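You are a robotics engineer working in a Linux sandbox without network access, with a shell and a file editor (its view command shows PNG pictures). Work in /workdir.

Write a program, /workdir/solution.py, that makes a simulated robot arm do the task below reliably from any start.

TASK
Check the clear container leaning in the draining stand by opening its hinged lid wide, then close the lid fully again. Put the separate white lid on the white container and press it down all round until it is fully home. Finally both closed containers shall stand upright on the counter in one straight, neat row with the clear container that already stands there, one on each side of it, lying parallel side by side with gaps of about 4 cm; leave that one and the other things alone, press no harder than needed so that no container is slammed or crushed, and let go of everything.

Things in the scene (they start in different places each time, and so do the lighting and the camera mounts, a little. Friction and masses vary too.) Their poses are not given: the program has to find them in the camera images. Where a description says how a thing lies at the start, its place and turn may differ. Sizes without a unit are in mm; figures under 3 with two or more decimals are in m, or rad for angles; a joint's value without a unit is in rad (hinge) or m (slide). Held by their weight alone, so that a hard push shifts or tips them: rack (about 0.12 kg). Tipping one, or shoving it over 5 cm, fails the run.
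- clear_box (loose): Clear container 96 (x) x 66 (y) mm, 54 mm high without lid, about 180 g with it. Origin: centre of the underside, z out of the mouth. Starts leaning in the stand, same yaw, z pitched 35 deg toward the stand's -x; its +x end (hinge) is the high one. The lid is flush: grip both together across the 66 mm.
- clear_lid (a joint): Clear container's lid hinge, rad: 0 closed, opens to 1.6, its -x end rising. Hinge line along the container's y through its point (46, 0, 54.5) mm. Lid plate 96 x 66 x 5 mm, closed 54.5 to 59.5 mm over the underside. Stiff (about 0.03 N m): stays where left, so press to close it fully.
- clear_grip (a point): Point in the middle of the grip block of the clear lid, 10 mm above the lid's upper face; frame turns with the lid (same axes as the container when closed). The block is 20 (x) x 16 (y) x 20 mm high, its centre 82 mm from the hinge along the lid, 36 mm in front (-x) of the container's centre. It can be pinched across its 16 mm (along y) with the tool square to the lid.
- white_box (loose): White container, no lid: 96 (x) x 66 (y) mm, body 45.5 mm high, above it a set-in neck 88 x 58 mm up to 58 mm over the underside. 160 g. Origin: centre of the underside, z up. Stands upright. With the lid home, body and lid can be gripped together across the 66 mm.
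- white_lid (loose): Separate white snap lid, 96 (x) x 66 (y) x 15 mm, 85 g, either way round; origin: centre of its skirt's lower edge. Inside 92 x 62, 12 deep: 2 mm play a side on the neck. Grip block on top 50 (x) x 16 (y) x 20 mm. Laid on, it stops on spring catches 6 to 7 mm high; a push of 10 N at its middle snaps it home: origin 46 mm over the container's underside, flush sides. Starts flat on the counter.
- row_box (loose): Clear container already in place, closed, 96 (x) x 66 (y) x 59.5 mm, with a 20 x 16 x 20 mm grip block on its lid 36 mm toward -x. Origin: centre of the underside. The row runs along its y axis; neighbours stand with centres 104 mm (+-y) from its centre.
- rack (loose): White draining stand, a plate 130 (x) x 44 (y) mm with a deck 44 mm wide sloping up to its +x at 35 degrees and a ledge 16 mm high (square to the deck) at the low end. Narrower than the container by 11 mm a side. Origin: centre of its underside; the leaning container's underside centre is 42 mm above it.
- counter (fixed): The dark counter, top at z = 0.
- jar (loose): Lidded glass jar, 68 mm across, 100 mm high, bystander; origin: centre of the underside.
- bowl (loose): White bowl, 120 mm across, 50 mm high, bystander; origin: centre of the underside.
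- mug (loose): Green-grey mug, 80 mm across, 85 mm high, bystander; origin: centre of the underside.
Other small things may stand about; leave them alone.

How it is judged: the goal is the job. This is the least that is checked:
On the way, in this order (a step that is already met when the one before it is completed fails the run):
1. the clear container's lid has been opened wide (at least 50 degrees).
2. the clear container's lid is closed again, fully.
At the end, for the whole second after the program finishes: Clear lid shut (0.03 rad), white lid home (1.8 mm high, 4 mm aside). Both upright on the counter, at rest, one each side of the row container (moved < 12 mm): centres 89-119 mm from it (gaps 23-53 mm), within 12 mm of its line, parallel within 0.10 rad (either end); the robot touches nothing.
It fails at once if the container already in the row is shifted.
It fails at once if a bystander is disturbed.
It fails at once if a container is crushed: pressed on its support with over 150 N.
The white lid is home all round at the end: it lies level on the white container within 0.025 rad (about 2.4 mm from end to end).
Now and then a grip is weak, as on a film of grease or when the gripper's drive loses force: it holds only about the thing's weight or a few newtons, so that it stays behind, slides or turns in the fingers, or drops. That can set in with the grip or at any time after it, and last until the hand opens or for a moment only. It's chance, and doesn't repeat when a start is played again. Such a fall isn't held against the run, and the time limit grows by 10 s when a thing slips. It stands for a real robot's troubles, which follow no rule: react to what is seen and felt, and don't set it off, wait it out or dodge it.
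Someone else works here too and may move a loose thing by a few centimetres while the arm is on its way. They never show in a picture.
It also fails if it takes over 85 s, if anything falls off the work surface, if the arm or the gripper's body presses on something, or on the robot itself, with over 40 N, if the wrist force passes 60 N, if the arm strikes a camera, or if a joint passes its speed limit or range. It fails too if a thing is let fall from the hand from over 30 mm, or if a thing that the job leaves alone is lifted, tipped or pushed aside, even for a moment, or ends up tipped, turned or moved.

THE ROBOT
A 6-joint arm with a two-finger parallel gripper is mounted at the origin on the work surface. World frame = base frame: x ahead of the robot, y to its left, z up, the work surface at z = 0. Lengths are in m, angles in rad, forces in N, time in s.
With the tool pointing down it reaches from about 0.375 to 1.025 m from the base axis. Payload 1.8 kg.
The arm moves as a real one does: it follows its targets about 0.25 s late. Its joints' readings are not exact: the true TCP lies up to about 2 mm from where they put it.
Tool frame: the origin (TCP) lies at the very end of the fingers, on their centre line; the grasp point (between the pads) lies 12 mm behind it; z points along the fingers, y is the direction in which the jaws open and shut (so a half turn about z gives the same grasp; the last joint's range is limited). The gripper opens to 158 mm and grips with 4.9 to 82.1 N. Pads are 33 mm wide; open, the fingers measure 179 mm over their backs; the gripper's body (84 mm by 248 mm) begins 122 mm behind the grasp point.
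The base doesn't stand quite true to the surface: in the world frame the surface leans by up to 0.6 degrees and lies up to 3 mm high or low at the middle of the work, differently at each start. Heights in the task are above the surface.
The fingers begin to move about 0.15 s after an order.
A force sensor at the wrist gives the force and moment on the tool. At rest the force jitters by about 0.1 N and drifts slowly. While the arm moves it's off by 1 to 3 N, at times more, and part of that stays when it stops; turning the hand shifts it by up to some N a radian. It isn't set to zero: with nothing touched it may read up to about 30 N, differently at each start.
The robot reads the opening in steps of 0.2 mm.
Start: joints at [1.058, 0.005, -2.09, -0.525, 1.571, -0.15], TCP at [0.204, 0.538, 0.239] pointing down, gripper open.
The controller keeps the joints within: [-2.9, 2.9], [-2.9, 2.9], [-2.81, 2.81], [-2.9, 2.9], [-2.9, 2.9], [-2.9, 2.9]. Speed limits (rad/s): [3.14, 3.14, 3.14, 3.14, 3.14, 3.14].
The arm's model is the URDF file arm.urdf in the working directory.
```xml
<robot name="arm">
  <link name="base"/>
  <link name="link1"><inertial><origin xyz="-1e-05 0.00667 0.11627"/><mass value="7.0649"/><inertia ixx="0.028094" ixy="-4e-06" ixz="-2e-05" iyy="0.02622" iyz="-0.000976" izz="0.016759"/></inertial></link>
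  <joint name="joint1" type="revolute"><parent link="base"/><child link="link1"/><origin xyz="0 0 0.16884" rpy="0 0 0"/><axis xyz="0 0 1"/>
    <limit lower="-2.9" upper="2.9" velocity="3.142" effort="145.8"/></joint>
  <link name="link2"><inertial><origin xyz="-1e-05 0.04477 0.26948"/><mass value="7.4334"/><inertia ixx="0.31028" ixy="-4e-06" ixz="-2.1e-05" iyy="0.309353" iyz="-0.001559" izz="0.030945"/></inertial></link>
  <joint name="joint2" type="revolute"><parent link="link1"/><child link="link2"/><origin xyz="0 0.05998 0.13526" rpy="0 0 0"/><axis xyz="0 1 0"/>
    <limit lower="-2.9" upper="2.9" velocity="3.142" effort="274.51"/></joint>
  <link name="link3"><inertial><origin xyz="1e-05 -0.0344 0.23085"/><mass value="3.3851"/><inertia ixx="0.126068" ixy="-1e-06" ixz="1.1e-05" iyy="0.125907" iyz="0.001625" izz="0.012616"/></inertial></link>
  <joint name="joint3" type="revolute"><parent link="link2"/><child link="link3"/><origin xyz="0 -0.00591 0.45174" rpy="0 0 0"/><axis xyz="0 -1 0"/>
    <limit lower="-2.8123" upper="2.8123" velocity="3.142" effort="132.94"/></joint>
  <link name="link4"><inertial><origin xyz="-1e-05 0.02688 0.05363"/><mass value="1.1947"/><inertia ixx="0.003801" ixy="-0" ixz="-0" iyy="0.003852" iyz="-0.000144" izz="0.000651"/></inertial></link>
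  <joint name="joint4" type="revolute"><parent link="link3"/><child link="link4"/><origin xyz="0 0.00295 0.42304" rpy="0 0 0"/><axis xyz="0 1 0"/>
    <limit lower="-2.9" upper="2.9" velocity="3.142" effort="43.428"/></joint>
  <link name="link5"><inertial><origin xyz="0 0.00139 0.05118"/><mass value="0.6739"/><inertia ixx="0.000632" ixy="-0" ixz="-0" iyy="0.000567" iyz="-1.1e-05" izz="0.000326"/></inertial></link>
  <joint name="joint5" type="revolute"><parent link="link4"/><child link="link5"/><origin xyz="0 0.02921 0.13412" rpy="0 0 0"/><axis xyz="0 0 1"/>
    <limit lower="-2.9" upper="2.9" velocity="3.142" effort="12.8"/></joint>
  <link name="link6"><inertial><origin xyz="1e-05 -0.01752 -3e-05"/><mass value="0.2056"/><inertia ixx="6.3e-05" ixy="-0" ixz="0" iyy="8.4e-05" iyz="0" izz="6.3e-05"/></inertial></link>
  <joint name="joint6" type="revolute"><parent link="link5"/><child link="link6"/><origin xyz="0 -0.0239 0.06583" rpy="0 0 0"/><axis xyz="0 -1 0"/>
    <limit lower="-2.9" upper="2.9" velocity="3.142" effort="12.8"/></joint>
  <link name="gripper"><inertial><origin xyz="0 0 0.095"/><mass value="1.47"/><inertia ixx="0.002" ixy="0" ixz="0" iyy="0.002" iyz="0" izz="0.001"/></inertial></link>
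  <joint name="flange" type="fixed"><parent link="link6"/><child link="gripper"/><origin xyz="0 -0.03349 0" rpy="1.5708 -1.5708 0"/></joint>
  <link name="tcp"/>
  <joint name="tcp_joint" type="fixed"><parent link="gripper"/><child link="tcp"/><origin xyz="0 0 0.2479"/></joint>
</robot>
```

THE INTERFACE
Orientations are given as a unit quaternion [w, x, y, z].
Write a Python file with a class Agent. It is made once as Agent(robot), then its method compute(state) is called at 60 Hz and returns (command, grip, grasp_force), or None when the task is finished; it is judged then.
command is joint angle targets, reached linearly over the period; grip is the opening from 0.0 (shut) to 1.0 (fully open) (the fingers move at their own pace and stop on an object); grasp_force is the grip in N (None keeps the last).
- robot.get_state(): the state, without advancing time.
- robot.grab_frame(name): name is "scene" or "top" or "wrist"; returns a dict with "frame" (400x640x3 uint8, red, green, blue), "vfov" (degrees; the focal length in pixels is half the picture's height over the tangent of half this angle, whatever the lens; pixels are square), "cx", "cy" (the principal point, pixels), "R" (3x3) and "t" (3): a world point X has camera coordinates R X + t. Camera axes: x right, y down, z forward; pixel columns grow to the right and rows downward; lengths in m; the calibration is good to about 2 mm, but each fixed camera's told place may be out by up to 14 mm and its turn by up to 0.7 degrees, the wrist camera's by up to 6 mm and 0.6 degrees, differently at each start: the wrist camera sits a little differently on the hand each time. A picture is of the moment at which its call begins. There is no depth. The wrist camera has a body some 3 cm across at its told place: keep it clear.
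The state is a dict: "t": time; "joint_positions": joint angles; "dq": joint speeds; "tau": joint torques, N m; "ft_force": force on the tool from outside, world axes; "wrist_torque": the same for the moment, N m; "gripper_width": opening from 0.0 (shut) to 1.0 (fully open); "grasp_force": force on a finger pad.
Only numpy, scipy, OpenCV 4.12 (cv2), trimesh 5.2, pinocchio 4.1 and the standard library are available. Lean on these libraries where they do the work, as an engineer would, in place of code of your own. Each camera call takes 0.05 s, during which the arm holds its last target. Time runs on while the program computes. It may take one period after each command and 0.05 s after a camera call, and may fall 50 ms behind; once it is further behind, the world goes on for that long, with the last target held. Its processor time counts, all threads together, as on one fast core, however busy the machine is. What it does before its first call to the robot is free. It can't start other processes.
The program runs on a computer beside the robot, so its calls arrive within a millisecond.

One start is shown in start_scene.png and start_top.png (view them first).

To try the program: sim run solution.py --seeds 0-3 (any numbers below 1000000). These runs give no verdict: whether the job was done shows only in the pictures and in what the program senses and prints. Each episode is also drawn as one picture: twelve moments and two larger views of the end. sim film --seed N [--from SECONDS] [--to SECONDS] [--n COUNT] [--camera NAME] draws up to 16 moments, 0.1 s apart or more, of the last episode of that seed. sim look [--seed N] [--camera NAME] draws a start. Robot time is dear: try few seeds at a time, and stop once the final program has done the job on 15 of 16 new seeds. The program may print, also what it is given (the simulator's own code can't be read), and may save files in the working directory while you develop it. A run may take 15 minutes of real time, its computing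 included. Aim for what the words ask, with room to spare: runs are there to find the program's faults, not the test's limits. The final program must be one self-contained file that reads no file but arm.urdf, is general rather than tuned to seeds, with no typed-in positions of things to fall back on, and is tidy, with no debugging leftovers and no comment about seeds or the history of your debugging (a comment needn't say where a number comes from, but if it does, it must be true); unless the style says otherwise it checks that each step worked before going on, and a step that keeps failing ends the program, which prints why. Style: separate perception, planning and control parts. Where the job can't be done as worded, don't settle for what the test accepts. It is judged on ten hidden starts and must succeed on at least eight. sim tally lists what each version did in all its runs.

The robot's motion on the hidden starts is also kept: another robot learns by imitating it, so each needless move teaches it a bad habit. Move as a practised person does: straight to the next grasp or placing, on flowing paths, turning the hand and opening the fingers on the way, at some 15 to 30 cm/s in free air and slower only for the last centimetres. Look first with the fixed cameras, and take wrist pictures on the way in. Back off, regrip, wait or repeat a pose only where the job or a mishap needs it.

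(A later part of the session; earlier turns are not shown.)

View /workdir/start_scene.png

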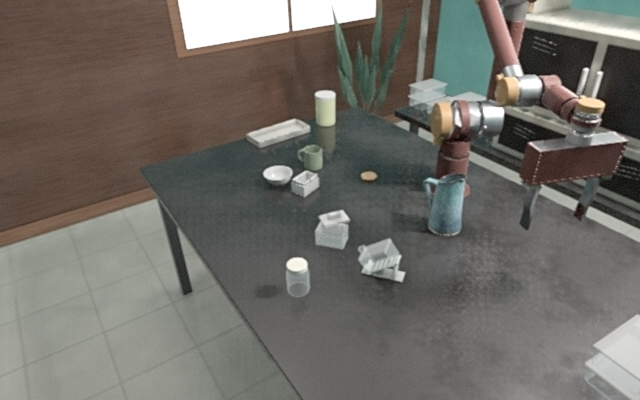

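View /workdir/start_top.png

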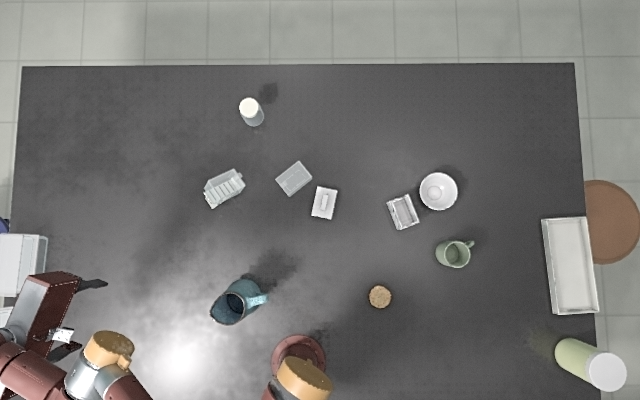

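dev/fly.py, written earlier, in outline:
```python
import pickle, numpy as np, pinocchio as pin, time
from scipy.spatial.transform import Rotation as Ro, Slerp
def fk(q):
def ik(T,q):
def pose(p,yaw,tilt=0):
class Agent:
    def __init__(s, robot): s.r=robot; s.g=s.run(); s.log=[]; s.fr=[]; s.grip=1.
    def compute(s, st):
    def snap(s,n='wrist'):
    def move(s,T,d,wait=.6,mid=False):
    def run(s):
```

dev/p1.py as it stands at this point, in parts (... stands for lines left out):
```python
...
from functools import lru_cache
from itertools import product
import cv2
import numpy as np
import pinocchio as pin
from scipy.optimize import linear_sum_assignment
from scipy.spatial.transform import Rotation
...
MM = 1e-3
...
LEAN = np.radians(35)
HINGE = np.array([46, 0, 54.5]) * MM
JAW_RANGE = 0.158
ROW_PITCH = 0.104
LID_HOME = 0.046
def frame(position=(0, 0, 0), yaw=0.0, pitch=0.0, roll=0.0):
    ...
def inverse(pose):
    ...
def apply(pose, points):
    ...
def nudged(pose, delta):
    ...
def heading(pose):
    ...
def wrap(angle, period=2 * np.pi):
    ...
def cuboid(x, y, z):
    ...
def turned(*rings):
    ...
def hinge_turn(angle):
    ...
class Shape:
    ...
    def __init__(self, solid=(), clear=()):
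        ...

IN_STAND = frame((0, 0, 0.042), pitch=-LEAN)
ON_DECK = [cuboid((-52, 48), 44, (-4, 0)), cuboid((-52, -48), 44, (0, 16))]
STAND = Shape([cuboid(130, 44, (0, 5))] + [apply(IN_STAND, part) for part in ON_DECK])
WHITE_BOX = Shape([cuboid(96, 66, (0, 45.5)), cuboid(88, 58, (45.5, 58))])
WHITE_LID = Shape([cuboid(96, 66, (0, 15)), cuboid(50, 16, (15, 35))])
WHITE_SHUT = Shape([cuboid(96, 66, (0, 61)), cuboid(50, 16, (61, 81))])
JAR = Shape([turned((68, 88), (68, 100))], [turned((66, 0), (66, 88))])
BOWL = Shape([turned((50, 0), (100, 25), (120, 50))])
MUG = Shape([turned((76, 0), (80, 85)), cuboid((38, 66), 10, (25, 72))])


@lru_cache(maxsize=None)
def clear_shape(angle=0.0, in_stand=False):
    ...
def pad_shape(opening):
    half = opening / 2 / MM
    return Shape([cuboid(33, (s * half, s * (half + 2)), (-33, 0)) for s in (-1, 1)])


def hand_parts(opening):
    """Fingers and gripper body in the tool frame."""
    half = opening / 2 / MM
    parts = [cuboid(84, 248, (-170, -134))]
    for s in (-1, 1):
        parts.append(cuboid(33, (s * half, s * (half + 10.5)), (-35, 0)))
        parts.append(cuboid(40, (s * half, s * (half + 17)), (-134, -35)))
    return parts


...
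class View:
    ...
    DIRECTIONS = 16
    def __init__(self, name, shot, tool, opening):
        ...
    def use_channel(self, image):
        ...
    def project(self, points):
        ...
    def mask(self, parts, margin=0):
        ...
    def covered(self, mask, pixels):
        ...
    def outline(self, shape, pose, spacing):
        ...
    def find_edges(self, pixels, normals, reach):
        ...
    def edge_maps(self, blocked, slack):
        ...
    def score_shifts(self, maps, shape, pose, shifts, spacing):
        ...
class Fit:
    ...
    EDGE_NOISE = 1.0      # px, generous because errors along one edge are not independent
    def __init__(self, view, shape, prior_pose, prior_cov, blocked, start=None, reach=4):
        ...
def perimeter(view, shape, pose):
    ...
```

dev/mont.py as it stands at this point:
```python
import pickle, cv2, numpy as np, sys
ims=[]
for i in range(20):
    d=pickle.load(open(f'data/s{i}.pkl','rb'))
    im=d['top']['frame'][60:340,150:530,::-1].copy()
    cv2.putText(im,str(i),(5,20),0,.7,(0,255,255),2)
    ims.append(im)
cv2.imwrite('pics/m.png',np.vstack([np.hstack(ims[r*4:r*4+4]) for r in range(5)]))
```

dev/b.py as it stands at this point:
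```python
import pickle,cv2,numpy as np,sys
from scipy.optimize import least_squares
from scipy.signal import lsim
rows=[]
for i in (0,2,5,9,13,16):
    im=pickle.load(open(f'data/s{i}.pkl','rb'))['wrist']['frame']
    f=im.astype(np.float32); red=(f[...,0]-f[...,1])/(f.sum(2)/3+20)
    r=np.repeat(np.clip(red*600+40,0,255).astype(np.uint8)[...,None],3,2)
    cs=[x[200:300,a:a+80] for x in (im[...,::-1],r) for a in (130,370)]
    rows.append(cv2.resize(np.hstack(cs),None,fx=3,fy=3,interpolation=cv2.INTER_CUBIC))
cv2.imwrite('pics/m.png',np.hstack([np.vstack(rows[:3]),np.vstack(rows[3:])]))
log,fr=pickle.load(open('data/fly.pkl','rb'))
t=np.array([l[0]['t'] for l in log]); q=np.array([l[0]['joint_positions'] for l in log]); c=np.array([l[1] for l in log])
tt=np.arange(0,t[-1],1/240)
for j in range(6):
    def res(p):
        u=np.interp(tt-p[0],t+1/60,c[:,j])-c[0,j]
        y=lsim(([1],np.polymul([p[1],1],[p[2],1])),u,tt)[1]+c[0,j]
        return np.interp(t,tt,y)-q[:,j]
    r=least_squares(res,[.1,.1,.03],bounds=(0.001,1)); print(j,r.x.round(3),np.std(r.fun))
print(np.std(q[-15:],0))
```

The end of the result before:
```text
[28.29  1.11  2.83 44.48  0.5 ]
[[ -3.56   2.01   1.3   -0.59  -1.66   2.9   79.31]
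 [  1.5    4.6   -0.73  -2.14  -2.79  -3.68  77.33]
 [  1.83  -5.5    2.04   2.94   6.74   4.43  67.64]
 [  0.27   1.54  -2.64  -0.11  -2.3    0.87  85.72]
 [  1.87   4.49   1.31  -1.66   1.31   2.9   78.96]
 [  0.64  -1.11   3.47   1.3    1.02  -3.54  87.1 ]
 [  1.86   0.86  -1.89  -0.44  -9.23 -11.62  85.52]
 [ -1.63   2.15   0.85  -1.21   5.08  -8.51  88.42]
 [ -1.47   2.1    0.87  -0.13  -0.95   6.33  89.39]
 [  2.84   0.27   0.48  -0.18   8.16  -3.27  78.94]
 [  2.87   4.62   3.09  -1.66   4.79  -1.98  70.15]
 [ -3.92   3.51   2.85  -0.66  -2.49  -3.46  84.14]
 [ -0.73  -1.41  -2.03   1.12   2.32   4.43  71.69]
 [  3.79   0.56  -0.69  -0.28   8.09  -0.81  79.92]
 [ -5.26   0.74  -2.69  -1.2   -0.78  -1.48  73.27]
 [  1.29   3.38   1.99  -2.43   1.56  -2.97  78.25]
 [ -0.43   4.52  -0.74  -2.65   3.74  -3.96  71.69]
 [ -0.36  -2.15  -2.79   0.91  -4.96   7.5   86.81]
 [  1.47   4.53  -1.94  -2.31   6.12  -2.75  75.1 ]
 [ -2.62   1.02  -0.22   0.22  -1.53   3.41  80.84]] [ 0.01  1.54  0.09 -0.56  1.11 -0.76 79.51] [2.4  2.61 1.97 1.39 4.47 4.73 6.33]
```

```bash
cd /workdir; python3 - <<'E'
s=open('dev/p1.py').read()
s=s.replace("cuboid(33, (s * half, s * (half + 2)), (-33, 0))","cuboid(28.3, (s * (half + 1.1), s * (half + 3.9)), (-44.5, -0.5))")
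s=s.replace("cuboid(33, (s * half, s * (half + 10.5)), (-35, 0))","cuboid(31, (s * half, s * (half + 10.5)), (-45, 0))").replace("(-134, -35)","(-134, -45)")
s=s.replace('JAR = Shape','ROW_BOX = Shape(clear=[cuboid(96, 66, (0, 59.5))])\nJAR = Shape')
open('dev/p1.py','w').write(s)
E
cat > dev/p2.py <<'E'


class Failure(Exception):
    """The job cannot go on."""


class Thing:
    """A tracked object. Its pose is in the tool frame while held, else in the world frame."""

    def __init__(self, name, shape, height, index):
        self.name, self.shape, self.height, self.index = name, shape, height, index
        self.pose = None
        self.rest = np.eye(4)       # pose relative to its spot on the counter
        self.held = False
        self.lid_angle = 0.0


class World:
    """Estimates of the things, of each camera's mounting error and of the counter's plane."""

    WORK_AREA = np.array([[0.30, -0.65], [0.92, 0.65]])
    GOOD = 0.6      # share of the visible outline that image edges must confirm

    def __init__(self):
        self.mounts = {name: np.eye(4) for name in ("wrist", "top", "scene")}
        self.mount_index = {name: slice(6 * k, 6 * k + 6) for k, name in enumerate(self.mounts)}
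        self.counter, self.counter_index = np.zeros(3), slice(18, 21)
        kinds = [("clear container", clear_shape(0.0, True), 0.125),
                 ("white container", WHITE_BOX, 0.058), ("white lid", WHITE_LID, 0.035),
                 ("row container", ROW_BOX, 0.080), ("stand", STAND, 0.072),
                 ("jar", JAR, 0.100), ("bowl", BOWL, 0.050), ("mug", MUG, 0.085)]
        self.things = [Thing(*kind, slice(21 + 6 * k, 27 + 6 * k)) for k, kind in enumerate(kinds)]
        self.clear, self.box, self.lid, self.row, self.stand = self.things[:5]
        self.bystanders = self.things[5:]
        self.clear.rest = IN_STAND
        spread = np.r_[[0.003] * 3, [0.005] * 3, ([0.008] * 3 + [0.007] * 3) * 2,
                       0.002, 0.005, 0.005, np.ones(6 * len(kinds))]
        self.cov = np.diag(spread ** 2)

    # ---- frames -----------------------------------------------------------------------

    def camera(self, view):
        return view.told @ self.mounts[view.name]

    def present(self):
        return [thing for thing in self.things if thing.pose is not None]

    def ground(self, xy, yaw=0.0):
        """The frame that lies in the counter's surface at a place."""
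        height, slope_x, slope_y = self.counter
        z = height + slope_x * (xy[0] - 0.6) + slope_y * xy[1]
        return frame((xy[0], xy[1], z), pitch=-slope_x, roll=slope_y) @ frame(yaw=yaw)

    def _parent(self, view, held):
        """The tool frame or the world frame, in camera coordinates."""
        world = inverse(self.camera(view))
        return world @ view.tool if held else world

    def _blocked(self, view, thing=None):
        """Pixels where the hand or other things spoil the outline of a thing."""
        parts = [apply(self._parent(view, True), part) for part in hand_parts(view.opening)]
        for other in self.present():
            if other is not thing:
                pose = self._parent(view, other.held) @ other.pose
                parts += [apply(pose, part) for part in other.shape.parts]
        return view.mask(parts, margin=3 if view.name == "wrist" else 1)

    # ---- filter -----------------------------------------------------------------------

    def _redefine(self, thing, jacobian, noise):
        """Make the thing's error a linear function of the present errors, plus noise."""
        rows = jacobian @ self.cov
        self.cov[thing.index], self.cov[:, thing.index] = rows, rows.T
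        self.cov[thing.index, thing.index] = rows @ jacobian.T + np.diag(np.square(noise))

    def seat(self, thing, spot, rest=None, spread=0.01):
        """State that a thing rests on the counter near a spot (a frame in its surface)."""
        if rest is not None:
            thing.rest = rest
        thing.pose, thing.held = self.ground(spot[:2, 3], heading(spot)) @ thing.rest, False
        jacobian = np.zeros((6, len(self.cov)))
        jacobian[2:5, self.counter_index] = [[1, spot[0, 3] - 0.6, spot[1, 3]], [0, 0, 1], [0, -1, 0]]
        self._redefine(thing, jacobian, [spread, spread, 0.0005, 0.003, 0.003, 10 * spread])

    def spot(self, thing):
        return thing.pose @ inverse(thing.rest)

    def loosen(self, thing, spread):
        self.cov[thing.index, thing.index] += np.diag(np.square(spread))

    def take(self, thing, tool):
        """The jaws have closed on a thing, which centres and squares it between them."""
        pose = inverse(tool) @ thing.pose
        axis = np.abs(pose[1, :3]).argmax()
        squaring = pin.Quaternion.FromTwoVectors(pose[:3, axis].copy(),
                                                 np.array([0, np.sign(pose[1, axis]), 0]))
        pose[:3, :3], pose[1, 3] = squaring.matrix() @ pose[:3, :3], 0.0
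        thing.pose, thing.held = pose, True
        jacobian = np.zeros((6, len(self.cov)))
        jacobian[:, thing.index] = np.kron(np.eye(2), tool[:3, :3].T)
        jacobian[[1, 3, 5]] = 0
        self._redefine(thing, jacobian, [0.001, 0.0002, 0.0007, 0.003, 0.008, 0.003])

    def _linearise(self, view, pose, index=None, held=True):
        """Pose in the camera, its dependence on the filter's errors, and its covariance."""
        parent = self._parent(view, held)
        seen = parent @ pose
        by_camera = -np.eye(6)
        by_camera[:3, 3:] = pin.skew(seen[:3, 3])
        jacobian = np.zeros((6, len(self.cov)))
        jacobian[:, self.mount_index[view.name]] = by_camera
        if index is not None:
            jacobian[:, index] = np.kron(np.eye(2), parent[:3, :3])
        if view.name != "wrist":
            noise = [0.001, 0.001, 0.015, 0.01, 0.01, 0.005]
        elif held:
            noise = [0.0003, 0.0003, 0.001, 0.004, 0.004, 0.003]
        else:
            noise = [0.0006, 0.0006, 0.0015, 0.004, 0.004, 0.003]
        return seen, jacobian, jacobian @ self.cov @ jacobian.T + np.diag(np.square(noise))

    def _absorb(self, fit, jacobian, cov):
        gain = self.cov @ jacobian.T @ np.linalg.inv(cov)
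        step = gain @ fit.shift
        self.cov -= gain @ (cov - fit.cov) @ gain.T
        self.cov = (self.cov + self.cov.T) / 2
        self.counter += step[self.counter_index]
        for name, index in self.mount_index.items():
            self.mounts[name] = self.mounts[name] @ nudged(np.eye(4), step[index])
        for thing in self.present():
            thing.pose = nudged(thing.pose, step[thing.index])

    # ---- measurements -----------------------------------------------------------------

    def calibrate_wrist(self, view):
        """Correct the wrist camera's mount from where it sees the red finger pads."""
        colour = view.colour.astype(np.float32)
        view.use_channel(300 * (colour[..., 0] - colour[..., 1]) / (colour.mean(2) + 20))
        seen, jacobian, cov = self._linearise(view, np.eye(4))
        pads, nothing = pad_shape(view.opening), view.mask([])
        fit = Fit(view, pads, seen, cov, nothing, reach=10)
        fit = Fit(view, pads, seen, cov, nothing, start=fit.pose)
        if fit.support > self.GOOD:
            self._absorb(fit, jacobian, cov)

    def _scan(self, view, maps, shape, rest, centre, offsets, yaws):
        """Support for a resting shape over places about a centre: scores and their yaws."""
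        world = self._parent(view, False)
        shifts = offsets @ world[:3, :2].T
        spacing = 6 if view.name == "wrist" else 2.5
        scores = np.array([view.score_shifts(maps, shape, world @ self.ground(centre, yaw) @ rest,
                                             shifts, spacing) for yaw in yaws])
        return scores.max(0), np.asarray(yaws)[scores.argmax(0)]

    def _fit_at(self, view, shape, pose, blocked):
        """Refine a guessed resting pose, free to slide and turn on the counter."""
        world = self._parent(view, False)
        turn = np.kron(np.eye(2), world[:3, :3])
        cov = turn @ np.diag(np.square([0.01, 0.01, 0.004, 0.015, 0.015, 0.15])) @ turn.T
        fit = Fit(view, shape, world @ pose, cov, blocked, reach=5 if view.name == "wrist" else 3)
        return fit, self.camera(view) @ fit.pose

    def search(self, view, thing, centre, radius, yaws, rests=None):
        """Best (fit, world pose, rest) of a thing lying somewhere near a place."""
        blocked = self._blocked(view, thing)
        maps = view.edge_maps(blocked, 3 if view.name == "wrist" else 1)
        steps = np.arange(-radius, radius + 1e-6, 0.005)
        offsets = np.array([(x, y) for x, y in product(steps, steps) if np.hypot(x, y) <= radius])
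        results = []
        for rest in rests or [thing.rest]:
            scores, best_yaws = self._scan(view, maps, thing.shape, rest, centre, offsets, yaws)
            k = scores.argmax()
            guess = self.ground(centre + offsets[k], best_yaws[k]) @ rest
            results.append((*self._fit_at(view, thing.shape, guess, blocked), rest))
        return max(results, key=lambda r: r[0].support * min(1.0, r[0].share_seen / 0.6))

    def measure(self, view, thing, start=None):
        """Fit a thing where it is expected. Returns the fit and the terms to absorb it with."""
        seen, jacobian, cov = self._linearise(view, thing.pose, thing.index, thing.held)
        if start is not None:
            start = self._parent(view, thing.held) @ start
        return Fit(view, thing.shape, seen, cov, self._blocked(view, thing), start), jacobian, cov

    def observe(self, view, thing, wide=True):
        """Update a resting thing. True if seen, False if not where expected, None if hidden."""
        fit, jacobian, cov = self.measure(view, thing)
        if fit.share_seen < 0.35:
            return None
        if wide and (fit.support < 0.75 or fit.surprise > 25):
            spot = self.spot(thing)
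            turns = [0.0] if thing.shape in (JAR, BOWL) else np.linspace(-0.6, 0.6, 11)
            other, pose, _ = self.search(view, thing, spot[:2, 3], 0.06, heading(spot) + np.array(turns))
            if other.share_seen > 0.4 and other.support > max(self.GOOD, fit.support - 0.05):
                fit, jacobian, cov = self.measure(view, thing, pose)
                if fit.surprise > 25 or fit.support < other.support - 0.1:
                    self.seat(thing, pose @ inverse(thing.rest))
                    fit, jacobian, cov = self.measure(view, thing, pose)
        if fit.support < self.GOOD or fit.surprise > 25:
            return False
        self._absorb(fit, jacobian, cov)
        return True

    def _blobs(self, view):
        """Centres of the bright patches in the work area, each with a grid of places on it."""
        gray = view.image.astype(np.uint8)
        lifted = cv2.morphologyEx(gray, cv2.MORPH_TOPHAT, np.ones((45, 45), np.uint8)) > 22
        cores = cv2.erode(cv2.morphologyEx(lifted.astype(np.uint8), cv2.MORPH_CLOSE, np.ones((5, 5))),
                          np.ones((7, 7)))
        count, labels = cv2.connectedComponents(cv2.dilate(cores, np.ones((5, 5))))
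        (x0, y0), (x1, y1) = self.WORK_AREA
        places = np.mgrid[x0:x1:0.005, y0:y1:0.005].reshape(2, -1).T
        raised = np.c_[places, np.full(len(places), 0.04)]
        pixels = view.project(apply(self._parent(view, False), raised))
        u, v = np.clip(np.round(pixels), 0, view.size - 1).astype(int).T
        groups = (places[labels[v, u] == label] for label in range(1, count))
        return [(group.mean(0), group - group.mean(0)) for group in groups if len(group) > 30]

    def survey(self, top, scene):
        """Find everything in the fixed cameras' pictures."""
        nothing = top.mask([])
        maps, blobs = top.edge_maps(nothing, 1), self._blobs(top)
        if not blobs:
            raise Failure("nothing is visible on the counter")

        def candidates(shape, rest, yaws, count):
            scans = [self._scan(top, maps, shape, rest, c, offsets, yaws) for c, offsets in blobs]
            scores, best_yaws = map(np.concatenate, zip(*scans))
            places = np.vstack([centre + offsets for centre, offsets in blobs])
            for other in self.present():
                scores[np.linalg.norm(places - other.pose[:2, 3], axis=1) < 0.06] = 0
            found = []
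            for _ in range(count):
                k = scores.argmax()
                found.append(self._fit_at(top, shape, self.ground(places[k], best_yaws[k]) @ rest, nothing))
                scores[np.linalg.norm(places - places[k], axis=1) < 0.06] = 0
            return sorted(found, key=lambda result: -result[0].support)

        def register(thing, pose):
            self.seat(thing, pose @ inverse(thing.rest), spread=0.03)
            self._absorb(*self.measure(top, thing))

        turns = np.arange(0, 2 * np.pi, np.pi / 14)
        jar, bowl, mug = self.bystanders
        for thing, yaws in ((bowl, [0.0]), (self.clear, turns), (jar, [0.0]), (mug, turns[::2])):
            fit, pose = candidates(thing.shape, thing.rest, yaws, 3)[0]
            if fit.support > 0.5:
                register(thing, pose)
        if self.clear.pose is None:
            raise Failure("the clear container in its stand was not found")
        for thing in self.present():
            self.observe(scene, thing)

        # From above the other three look alike: the side view tells the flat lid from the
        # containers, and the brightness tells the clear one from the white ones.
        oblongs = candidates(ROW_BOX, np.eye(4), turns[:14], 5)[:3]
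        if oblongs[-1][0].support < 0.5:
            raise Failure("the white container, its lid and the row container were not all found")
        kinds, merit, poses = (self.box, self.lid, self.row), np.zeros((3, 3)), {}
        side_maps = scene.edge_maps(self._blocked(scene), 1)
        offsets = np.mgrid[-2:3, -2:3].reshape(2, -1).T * 0.004
        for site, (fit, pose) in enumerate(oblongs):
            patch = top.mask([apply(fit.pose, ROW_BOX.vertices)]) > 0
            brightness = np.percentile(top.image[patch], 85) / 255
            for k, thing in enumerate(kinds):
                above, poses[site, k] = self._fit_at(top, thing.shape, pose, nothing)
                beside, _ = self._scan(scene, side_maps, thing.shape, thing.rest,
                                       poses[site, k][:2, 3], offsets, [heading(pose)])
                merit[site, k] = 0.3 * above.support + beside.max() - 2 * brightness * (thing is self.row)
        self.merit = merit
        for site, k in zip(*linear_sum_assignment(merit, maximize=True)):
            register(kinds[k], poses[site, k])
        for thing in kinds:
            self.observe(scene, thing, wide=False)
E
cat > dev/viz.py <<'E'
import cv2,numpy as np
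def draw(S,w,v,z=3,things=None):
    im=cv2.resize(v.colour[...,::-1],None,fx=z,fy=z,interpolation=cv2.INTER_CUBIC)
    for k,t in enumerate(w.present()):
        X=w._parent(v,t.held)@t.pose
        if X[2,3]<.1: continue
        p,n=v.outline(t.shape,X,3); px=v.project(S.apply(X,p))
        if len(p)==0: continue
        b=v.covered(w._blocked(v,t),px)
        col=[(0,255,0),(0,0,255),(255,0,0),(0,255,255),(255,0,255),(255,255,0),(0,128,255),(128,0,255)][w.things.index(t)]
        for u,bb in zip(px,b):
            cv2.circle(im,tuple(((u+.5)*z).astype(int)),1,(0,0,0) if bb else col,-1)
    return im
E
cat > dev/t2.py <<'E'
import sys,pickle,time,glob; sys.path.insert(0,'dev')
import os; os.system('cat dev/p1.py dev/p2.py > dev/S.py')
import S; from S import *; from viz import draw
from fly import fk
import itertools
np.set_printoptions(precision=2,suppress=True,linewidth=150)
ims=[]
for i in range(len(glob.glob('data/s[0-9]*.pkl'))):
    d=pickle.load(open(f'data/s{i}.pkl','rb')); tool=fk(d['state']['joint_positions'])
    t=time.time(); w=World(); top,sc,wr=(View(n,d[n],tool,.158) for n in ('top','scene','wrist'))
    w.calibrate_wrist(wr)
    try: w.survey(top,sc)
    except Failure as e: print(i,e); continue
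    t=time.time()-t
    m=sorted(sum(w.merit[k,p[k]] for k in range(3)) for p in itertools.permutations(range(3)))
    print(i,round(t,2),'margin %.2f'%(m[-1]-m[-2]),np.array([w.measure(top,t)[0].support for t in w.present()]),np.array([w.measure(sc,t)[0].support for t in w.present()]),np.r_[w.clear.pose[:2,3],heading(w.clear.pose)])
    ims.append(np.vstack([draw(S,w,top,2)[150:600,280:1000],draw(S,w,sc,2)[280:660,320:1040]]))
cv2.imwrite('pics/m.png',np.vstack([np.hstack(ims[:3]),np.hstack(ims[13:16])]))
E
python3 dev/t2.py
```

View /workdir/pics/m.png

```text
0 0.45 margin 0.22 [0.79 0.88 0.99 0.99 0.6  0.99 0.83] [0.8  0.93 0.9  0.99 0.76 0.85 0.78] [0.49 0.23 2.52]
1 0.46 margin 0.41 [0.71 0.96 0.99 0.99 0.72 0.99 0.92] [0.79 0.93 0.98 0.99 0.76 0.89 0.8 ] [0.48 0.29 1.82]
2 0.44 margin 0.30 [0.79 0.91 0.99 0.98 0.61 0.99 0.93] [0.8  0.92 0.99 0.95 0.86 0.95 0.88] [0.57 0.29 2.28]
3 0.41 margin 0.31 [0.83 0.85 0.99 1.   0.67 0.99 0.95] [0.76 0.85 0.97 0.97 0.75 0.91 0.81] [0.53 0.2  2.42]
4 0.39 margin 0.41 [0.8  0.92 0.99 0.99 0.67 1.   0.9 ] [0.81 0.92 0.97 0.92 0.78 0.93 0.79] [0.58 0.27 2.19]
5 0.37 margin 0.34 [0.8  0.92 0.99 0.99 0.68 0.99 0.95] [0.79 0.93 0.93 0.94 0.79 0.93 0.81] [0.51 0.23 2.  ]
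6 0.43 margin 0.15 [0.76 0.93 1.   0.99 0.72 0.99 0.74] [0.75 0.91 0.74 0.99 0.72 0.87 0.65] [0.6  0.25 1.91]
7 0.38 margin 0.29 [0.8  0.82 1.   0.99 0.72 0.99 0.94] [0.77 0.88 0.96 0.92 0.74 0.87 0.79] [0.42 0.25 2.35]
8 0.43 margin 0.29 [0.82 0.87 0.99 0.98 0.73 0.99 0.87] [0.76 0.92 0.93 0.99 0.75 0.91 0.67] [0.39 0.42 2.87]
9 0.49 margin 0.38 [0.78 0.97 0.99 1.   0.62 0.99 0.91] [0.79 0.92 0.97 0.99 0.78 0.96 0.76] [0.5  0.31 2.73]
10 0.4 margin 0.29 [0.8  0.9  0.99 1.   0.65 0.99 0.95] [0.8  0.93 0.98 0.98 0.8  0.93 0.81] [0.46 0.38 2.22]
11 0.42 margin 0.34 [0.82 0.86 1.   0.99 0.68 0.99 0.93] [0.79 0.85 0.95 0.98 0.75 0.89 0.77] [0.56 0.36 2.3 ]
12 0.39 margin 0.35 [0.72 0.91 0.99 0.98 0.59 0.99 0.85] [0.83 0.87 0.98 0.89 0.79 0.93 0.8 ] [0.4  0.35 2.09]
13 0.4 margin 0.39 [0.8  0.91 1.   0.99 0.63 0.99 0.93] [0.79 0.9  0.98 0.96 0.8  0.95 0.83] [0.42 0.43 2.45]
14 0.38 margin 0.37 [0.83 0.78 0.99 0.99 0.6  0.99 0.92] [0.8  0.94 0.96 0.98 0.77 0.91 0.8 ] [0.5  0.29 2.23]
15 0.38 margin 0.42 [0.82 0.83 0.99 0.98 0.67 0.99 0.91] [0.82 0.95 0.96 0.99 0.8  0.94 0.78] [0.6  0.35 2.27]
16 0.39 margin 0.36 [0.79 0.94 0.99 0.99 0.59 0.99 0.91] [0.82 0.94 0.93 0.92 0.78 0.93 0.7 ] [0.61 0.32 2.  ]
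17 0.4 margin 0.47 [0.82 0.89 0.99 0.98 0.7  1.  ] [0.75 0.86 0.86 0.96 0.73 0.88] [0.55 0.27 2.25]
18 0.36 margin 0.35 [0.69 0.84 1.   0.99 0.63 0.99 0.89] [0.83 0.94 0.92 0.99 0.81 0.97 0.75] [0.42 0.37 1.81]
19 0.36 margin 0.51 [0.66 0.89 1.   0.97 0.67 0.99 0.94] [0.78 0.9  0.89 1.   0.75 0.91 0.83] [0.59 0.31 1.56]
```

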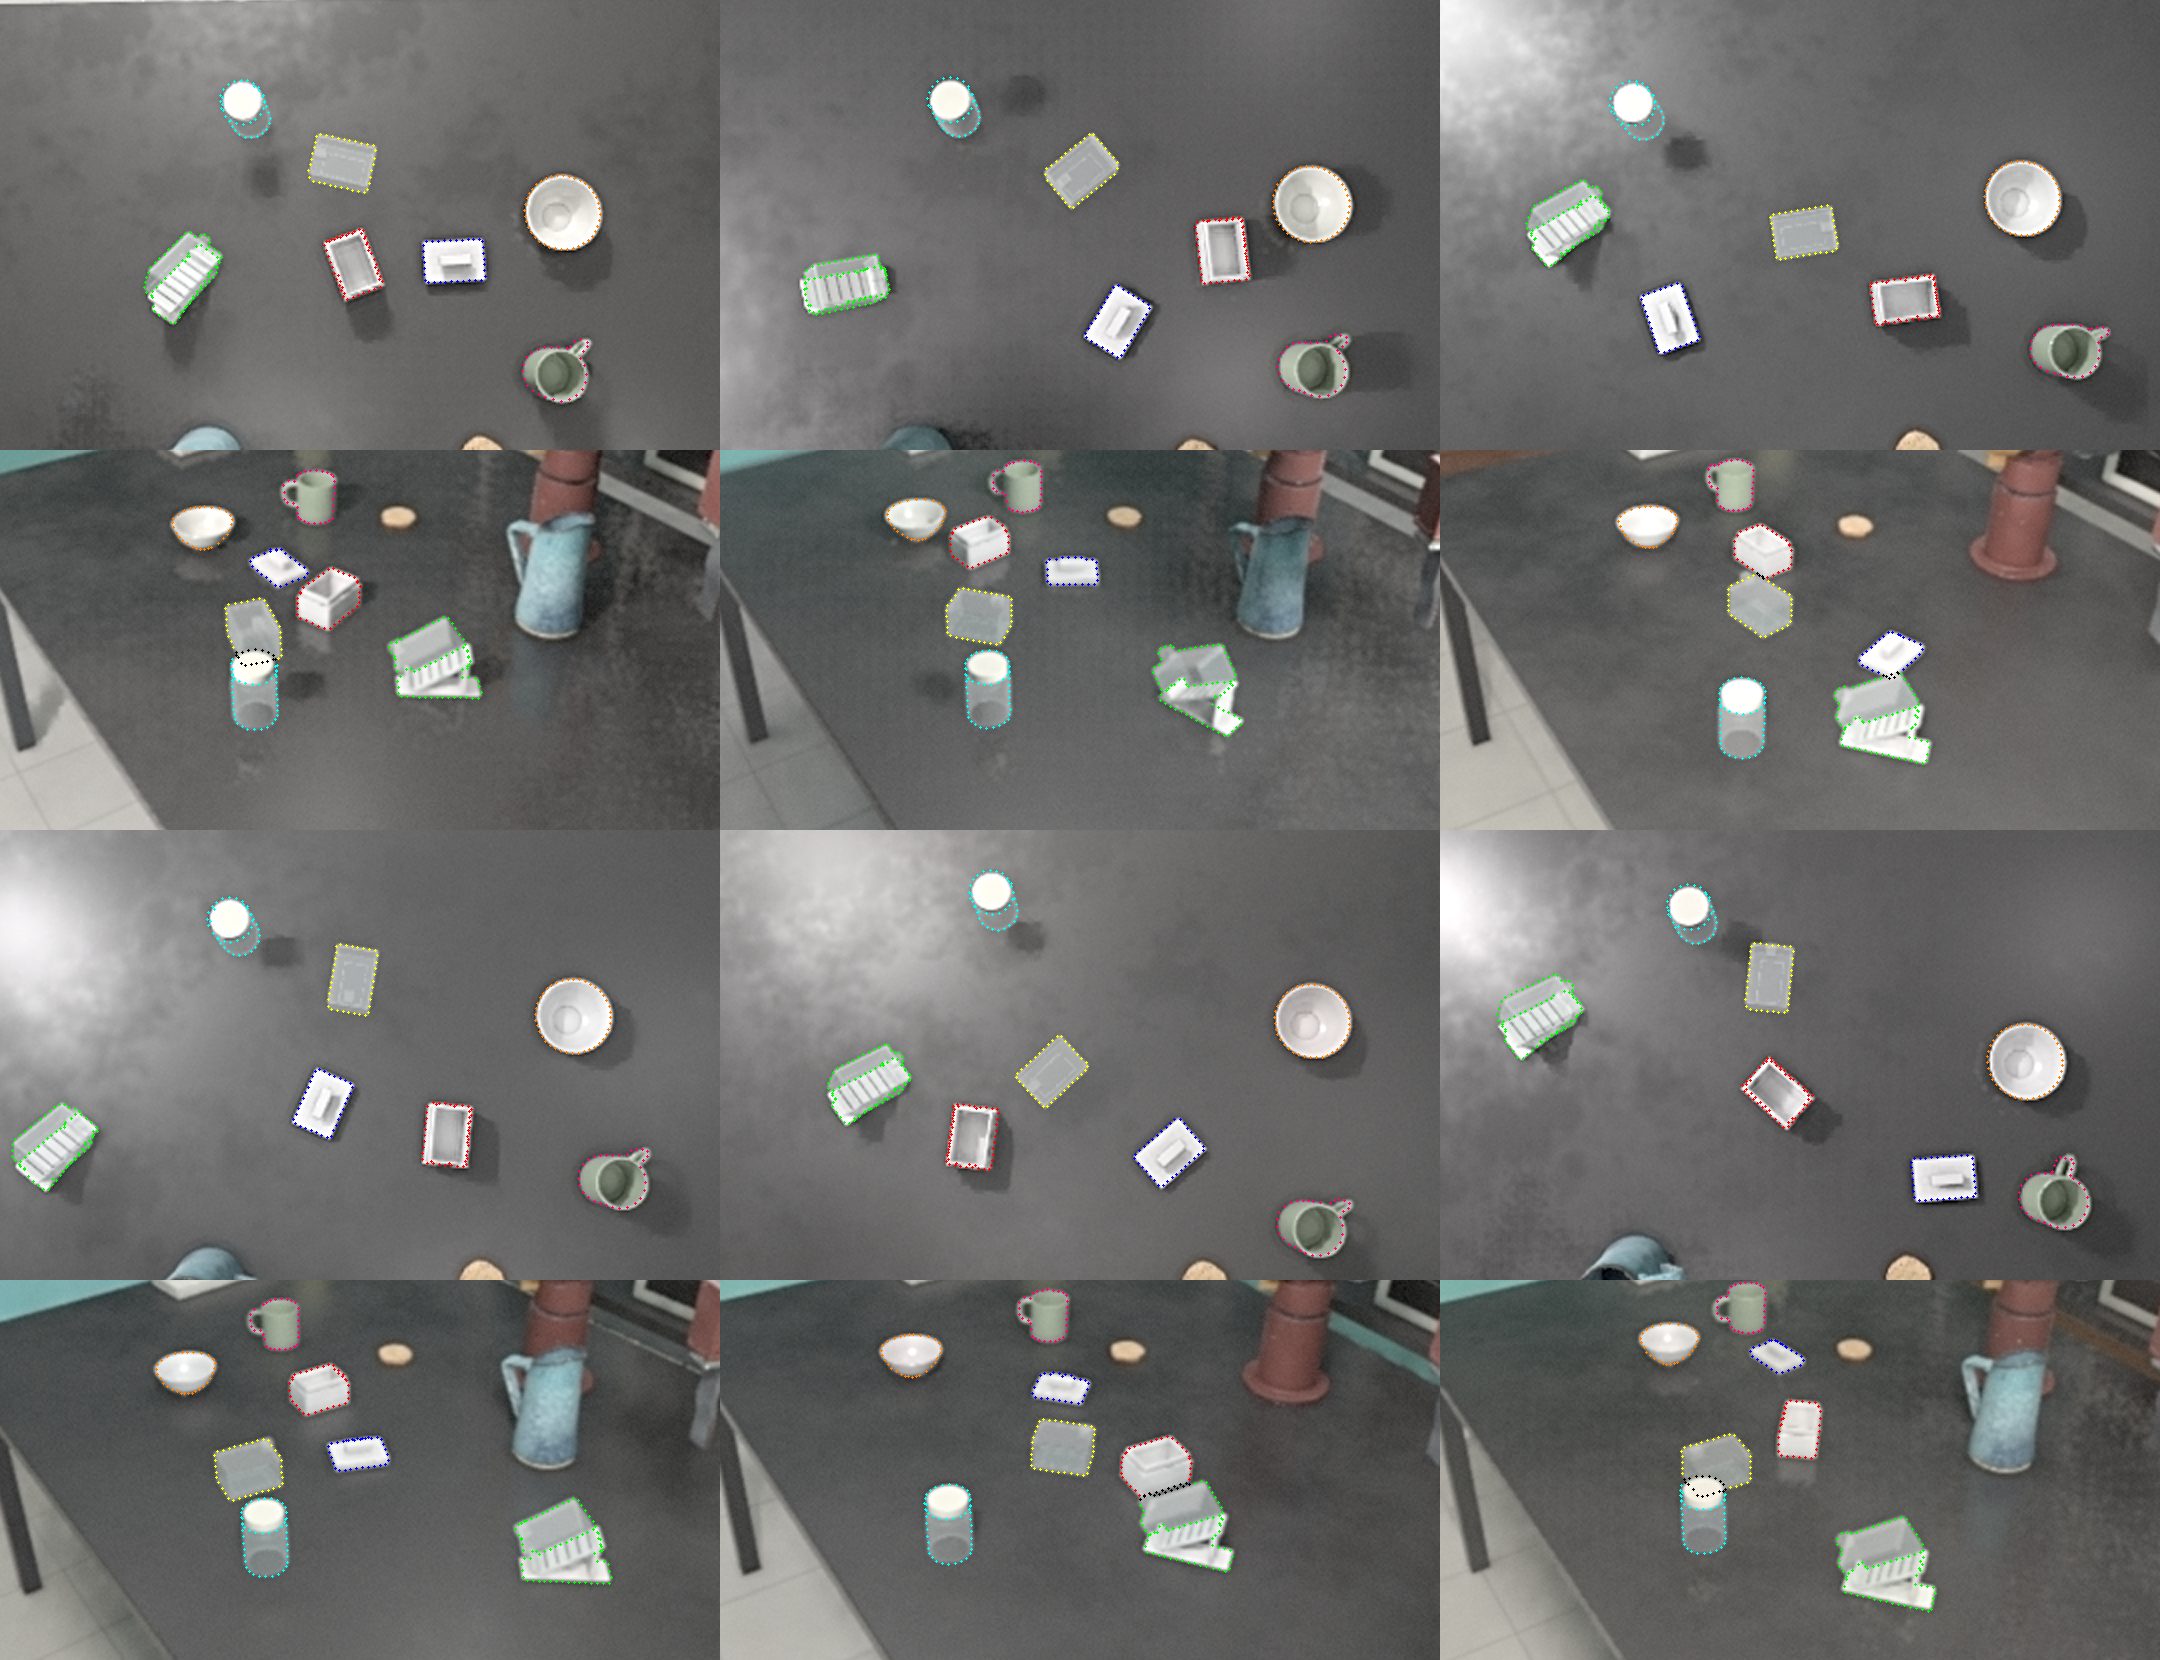

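```bash
cd /workdir; sed -i 's/JAR = .*/JAR = Shape([turned((62, 88), (62, 100))], [turned((68, 0), (68, 84))])/' dev/p1.py; cat > dev/t3.py <<'E'
import sys,pickle,time,glob; sys.path.insert(0,'dev')
import os; os.system('cat dev/p1.py dev/p2.py > dev/S.py')
import S; from S import *; from viz import draw
from fly import fk
np.set_printoptions(precision=2,suppress=True,linewidth=170)
log,fr=pickle.load(open('data/fly.pkl','rb'))
V=[View(n,c,fk(st['joint_positions']),st['gripper_width']*.158) for n,st,c in fr]
w=World(); 
if len(sys.argv)<2: w.calibrate_wrist(V[2])
w.survey(V[0],V[1]); ims=[]
def rep(): print('mount',w.mounts['wrist'][:3,3]*1e3,pin.log3(w.mounts['wrist'][:3,:3])*1e3,'sd',np.sqrt(np.diag(w.cov))[:6]*1e3,'tcp',(inverse(V[2].told@w.mounts['wrist'])@V[2].tool-inverse(V[2].told)@V[2].tool)[:3,3]*1e3,'counter',w.counter*1e3)
rep()
for v in V[3:]:
    for t in w.present()[:4]:
        f=w.measure(v,t)[0]; t0=time.time(); r=w.observe(v,t); t0=time.time()-t0
        if r is not None: print('  ',t.name,r,'sup %.2f seen %.2f sur %.1f'%(f.support,f.share_seen,f.surprise),f.shift*1e3,'%.3f'%t0, w.measure(v,t)[0].support)
    rep()
    ims.append(draw(S,w,v,4))
cv2.imwrite('pics/m.png',np.vstack([np.hstack([ims[0][400:950,1150:1850],ims[1][400:950,600:1300]]),np.hstack([ims[2][680:1230,750:1450],ims[7][850:1400,950:1650]]),np.hstack([ims[8][170:720,400:1100],ims[3][50:600,1350:2050]])]))
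E
python3 dev/t3.py; python3 dev/t3.py nopad | grep mount | tail -1; python3 dev/t3.py >/dev/null
cat > dev/t4.py <<'E'
import sys,pickle,time,glob; sys.path.insert(0,'dev')
import S; from S import *
from fly import fk
def poly(pose,v): return cv2.convexHull((apply(pose,v)[:,:2]*1e3).astype(np.float32))
def gap(a,b):
    return min(min(-cv2.pointPolygonTest(a,tuple(map(float,p[0])),True) for p in b),min(-cv2.pointPolygonTest(b,tuple(map(float,p[0])),True) for p in a))
for i in range(len(glob.glob('data/s[0-9]*.pkl'))):
    d=pickle.load(open(f'data/s{i}.pkl','rb')); tool=fk(d['state']['joint_positions'])
    w=World(); top,sc=(View(n,d[n],tool,.158) for n in ('top','scene')); w.survey(top,sc)
    o=f'{i} '
    for s in (-1,1):
        P=poly(w.row.pose@frame((0,s*.104,0)),ROW_BOX.vertices)
        o+='slot '+str([(t.name,int(g)) for t in w.present() if t is not w.row and (g:=gap(P,poly(t.pose,t.shape.vertices)))<35])
    for b in (w.box,w.lid):
        P=poly(b.pose,cuboid(33,66 if b is w.box else 16,1))
        o+=' fingers@'+b.name+str([(t.name,int(g)) for t in w.present() if t is not b and (g:=gap(P,poly(t.pose,t.shape.vertices)))<45])
    print(o)
E
python3 dev/t4.py
```

View /workdir/pics/m.png

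```text
mount [-1.68 -3.95  0.76] [2.2  1.22 2.72] sd [1.03 1.03 1.   4.46 4.03 3.13] tcp [ 1.47  4.51 -0.84] counter [ 1.08 -1.77  4.63]
   clear container True sup 0.90 seen 1.75 sur 1.6 [-3.49 -0.57 -2.45  3.32 -4.67 -6.18] 0.004 0.9061750250911755
mount [-1.92 -4.18  0.96] [1.08 2.34 3.17] sd [0.94 0.91 0.94 3.84 3.61 3.04] tcp [ 1.46  4.49 -1.03] counter [ 1.82 -3.05  7.11]
   clear container True sup 0.75 seen 1.80 sur 2.2 [ 0.86  0.67  1.35 -2.84  0.87 -2.88] 0.004 0.7534518579238528
   row container True sup 0.99 seen 1.00 sur 2.0 [ 2.28 -1.66  1.06  0.23 -0.98 -6.82] 0.003 0.9922832680547816
mount [-1.83 -4.16  0.83] [0.7  2.2  5.26] sd [0.84 0.85 0.91 3.51 3.17 2.51] tcp [ 1.46  4.41 -0.88] counter [ 0.95 -4.29  7.34]
   clear container True sup 0.78 seen 0.86 sur 0.8 [-0.67  0.83  0.65 -2.56 -0.04 -1.58] 0.003 0.773000550234725
mount [-1.79 -3.86  0.51] [2.47 2.02 5.04] sd [0.74 0.78 0.83 2.85 2.46 2.46] tcp [ 1.46  4.53 -0.61] counter [ 1.11 -3.82  8.15]
   white lid True sup 0.93 seen 0.51 sur 1.6 [ 2.26 -0.64 -0.5   0.11 -0.17 -3.17] 0.003 0.9322001004896722
   row container True sup 0.98 seen 1.00 sur 1.3 [ 0.82  0.11 -1.38  0.09 -1.75  0.96] 0.003 0.9849323653367814
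mount [-1.9  -4.04  0.63] [1.27 2.54 6.19] sd [0.71 0.74 0.81 2.59 2.32 2.3 ] tcp [ 1.48  4.43 -0.71] counter [ 1.27 -4.04  8.19]
   row container True sup 0.99 seen 0.75 sur 0.8 [ 0.39  0.15 -1.06  1.64 -0.3  -1.28] 0.003 0.9863529255270188
mount [-1.96 -4.04  0.65] [1.18 2.84 6.7 ] sd [0.68 0.73 0.79 2.54 2.23 1.96] tcp [ 1.48  4.42 -0.72] counter [ 1.48 -3.59  7.85]
   white container True sup 0.89 seen 0.53 sur 1.7 [ 1.28 -0.05 -2.    0.52  0.76 -1.79] 0.003 0.892535317714591
   row container True sup 0.99 seen 0.95 sur 1.4 [-0.19  0.26 -1.82  1.53 -0.26  0.57] 0.003 0.9905486715557243
mount [-2.   -4.2   0.79] [0.45 3.13 6.97] sd [0.65 0.71 0.78 2.46 2.13 1.83] tcp [ 1.46  4.4  -0.84] counter [ 1.98 -3.68  6.69]
   white lid True sup 0.97 seen 0.58 sur 1.1 [-1.08  0.42  0.09  0.29 -0.04  0.32] 0.003 0.9737250703569652
   row container True sup 0.99 seen 0.91 sur 1.1 [-0.28 -0.03 -1.53  1.06 -1.63 -0.85] 0.003 0.9945799087941117
mount [-1.95 -4.31  0.93] [-0.42  3.32  7.67] sd [0.62 0.68 0.75 2.32 1.95 1.58] tcp [ 1.39  4.32 -0.96] counter [ 2.03 -3.89  6.84]
   white container True sup 0.99 seen 0.35 sur 1.1 [-0.07  0.99 -0.44 -0.34  0.62 -2.71] 0.003 0.9925153626536695
   white lid True sup 0.87 seen 0.99 sur 0.3 [-0.16  0.2  -0.27 -0.3   0.58  2.34] 0.003 0.8718134495704036
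   row container True sup 0.98 seen 0.76 sur 1.0 [ 0.35 -0.41 -0.74  0.06  2.61  1.33] 0.003 0.9839364245092818
mount [-1.95 -4.22  0.97] [-0.01  3.38  7.79] sd [0.59 0.65 0.73 2.18 1.82 1.46] tcp [ 1.38  4.33 -1.02] counter [ 2.12 -3.    6.64]
   white lid True sup 0.89 seen 1.01 sur 0.9 [ 0.44  0.46 -0.84 -0.53  0.35  0.73] 0.003 0.8881346441396463
   row container True sup 0.98 seen 0.59 sur 1.5 [ 0.59 -0.61 -0.22  0.59  0.77  0.61] 0.003 0.9819537338513132
mount [-2.13 -4.19  1.02] [0.15 3.76 7.56] sd [0.56 0.61 0.72 2.02 1.72 1.43] tcp [ 1.46  4.34 -1.08] counter [ 2.19 -2.84  6.47]
mount [-2.09 -3.8   0.91] [1.15 3.4  7.99] sd [0.78 0.94 1.22 2.31 2.07 1.75] tcp [ 1.52  4.18 -0.99] counter [ 2.35 -1.93  6.38]
0 slot []slot [('white container', -26)] fingers@white container[] fingers@white lid[]
1 slot []slot [] fingers@white container[] fingers@white lid[]
2 slot []slot [] fingers@white container[] fingers@white lid[]
3 slot [('clear container', 23)]slot [('white lid', -12)] fingers@white container[] fingers@white lid[]
4 slot []slot [('jar', 21)] fingers@white container[] fingers@white lid[]
Traceback (most recent call last):
  File "/workdir/dev/t4.py", line 9, in <module>
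    w=World(); top,sc=(View(n,d[n],tool,.158) for n in ('top','scene')); w.survey(top,sc)
                                                                         ~~~~~~~~^^^^^^^^
  File "/workdir/dev/S.py", line 553, in survey
    raise Failure("the white container, its lid and the row container were not all found")
S.Failure: the white container, its lid and the row container were not all found
```

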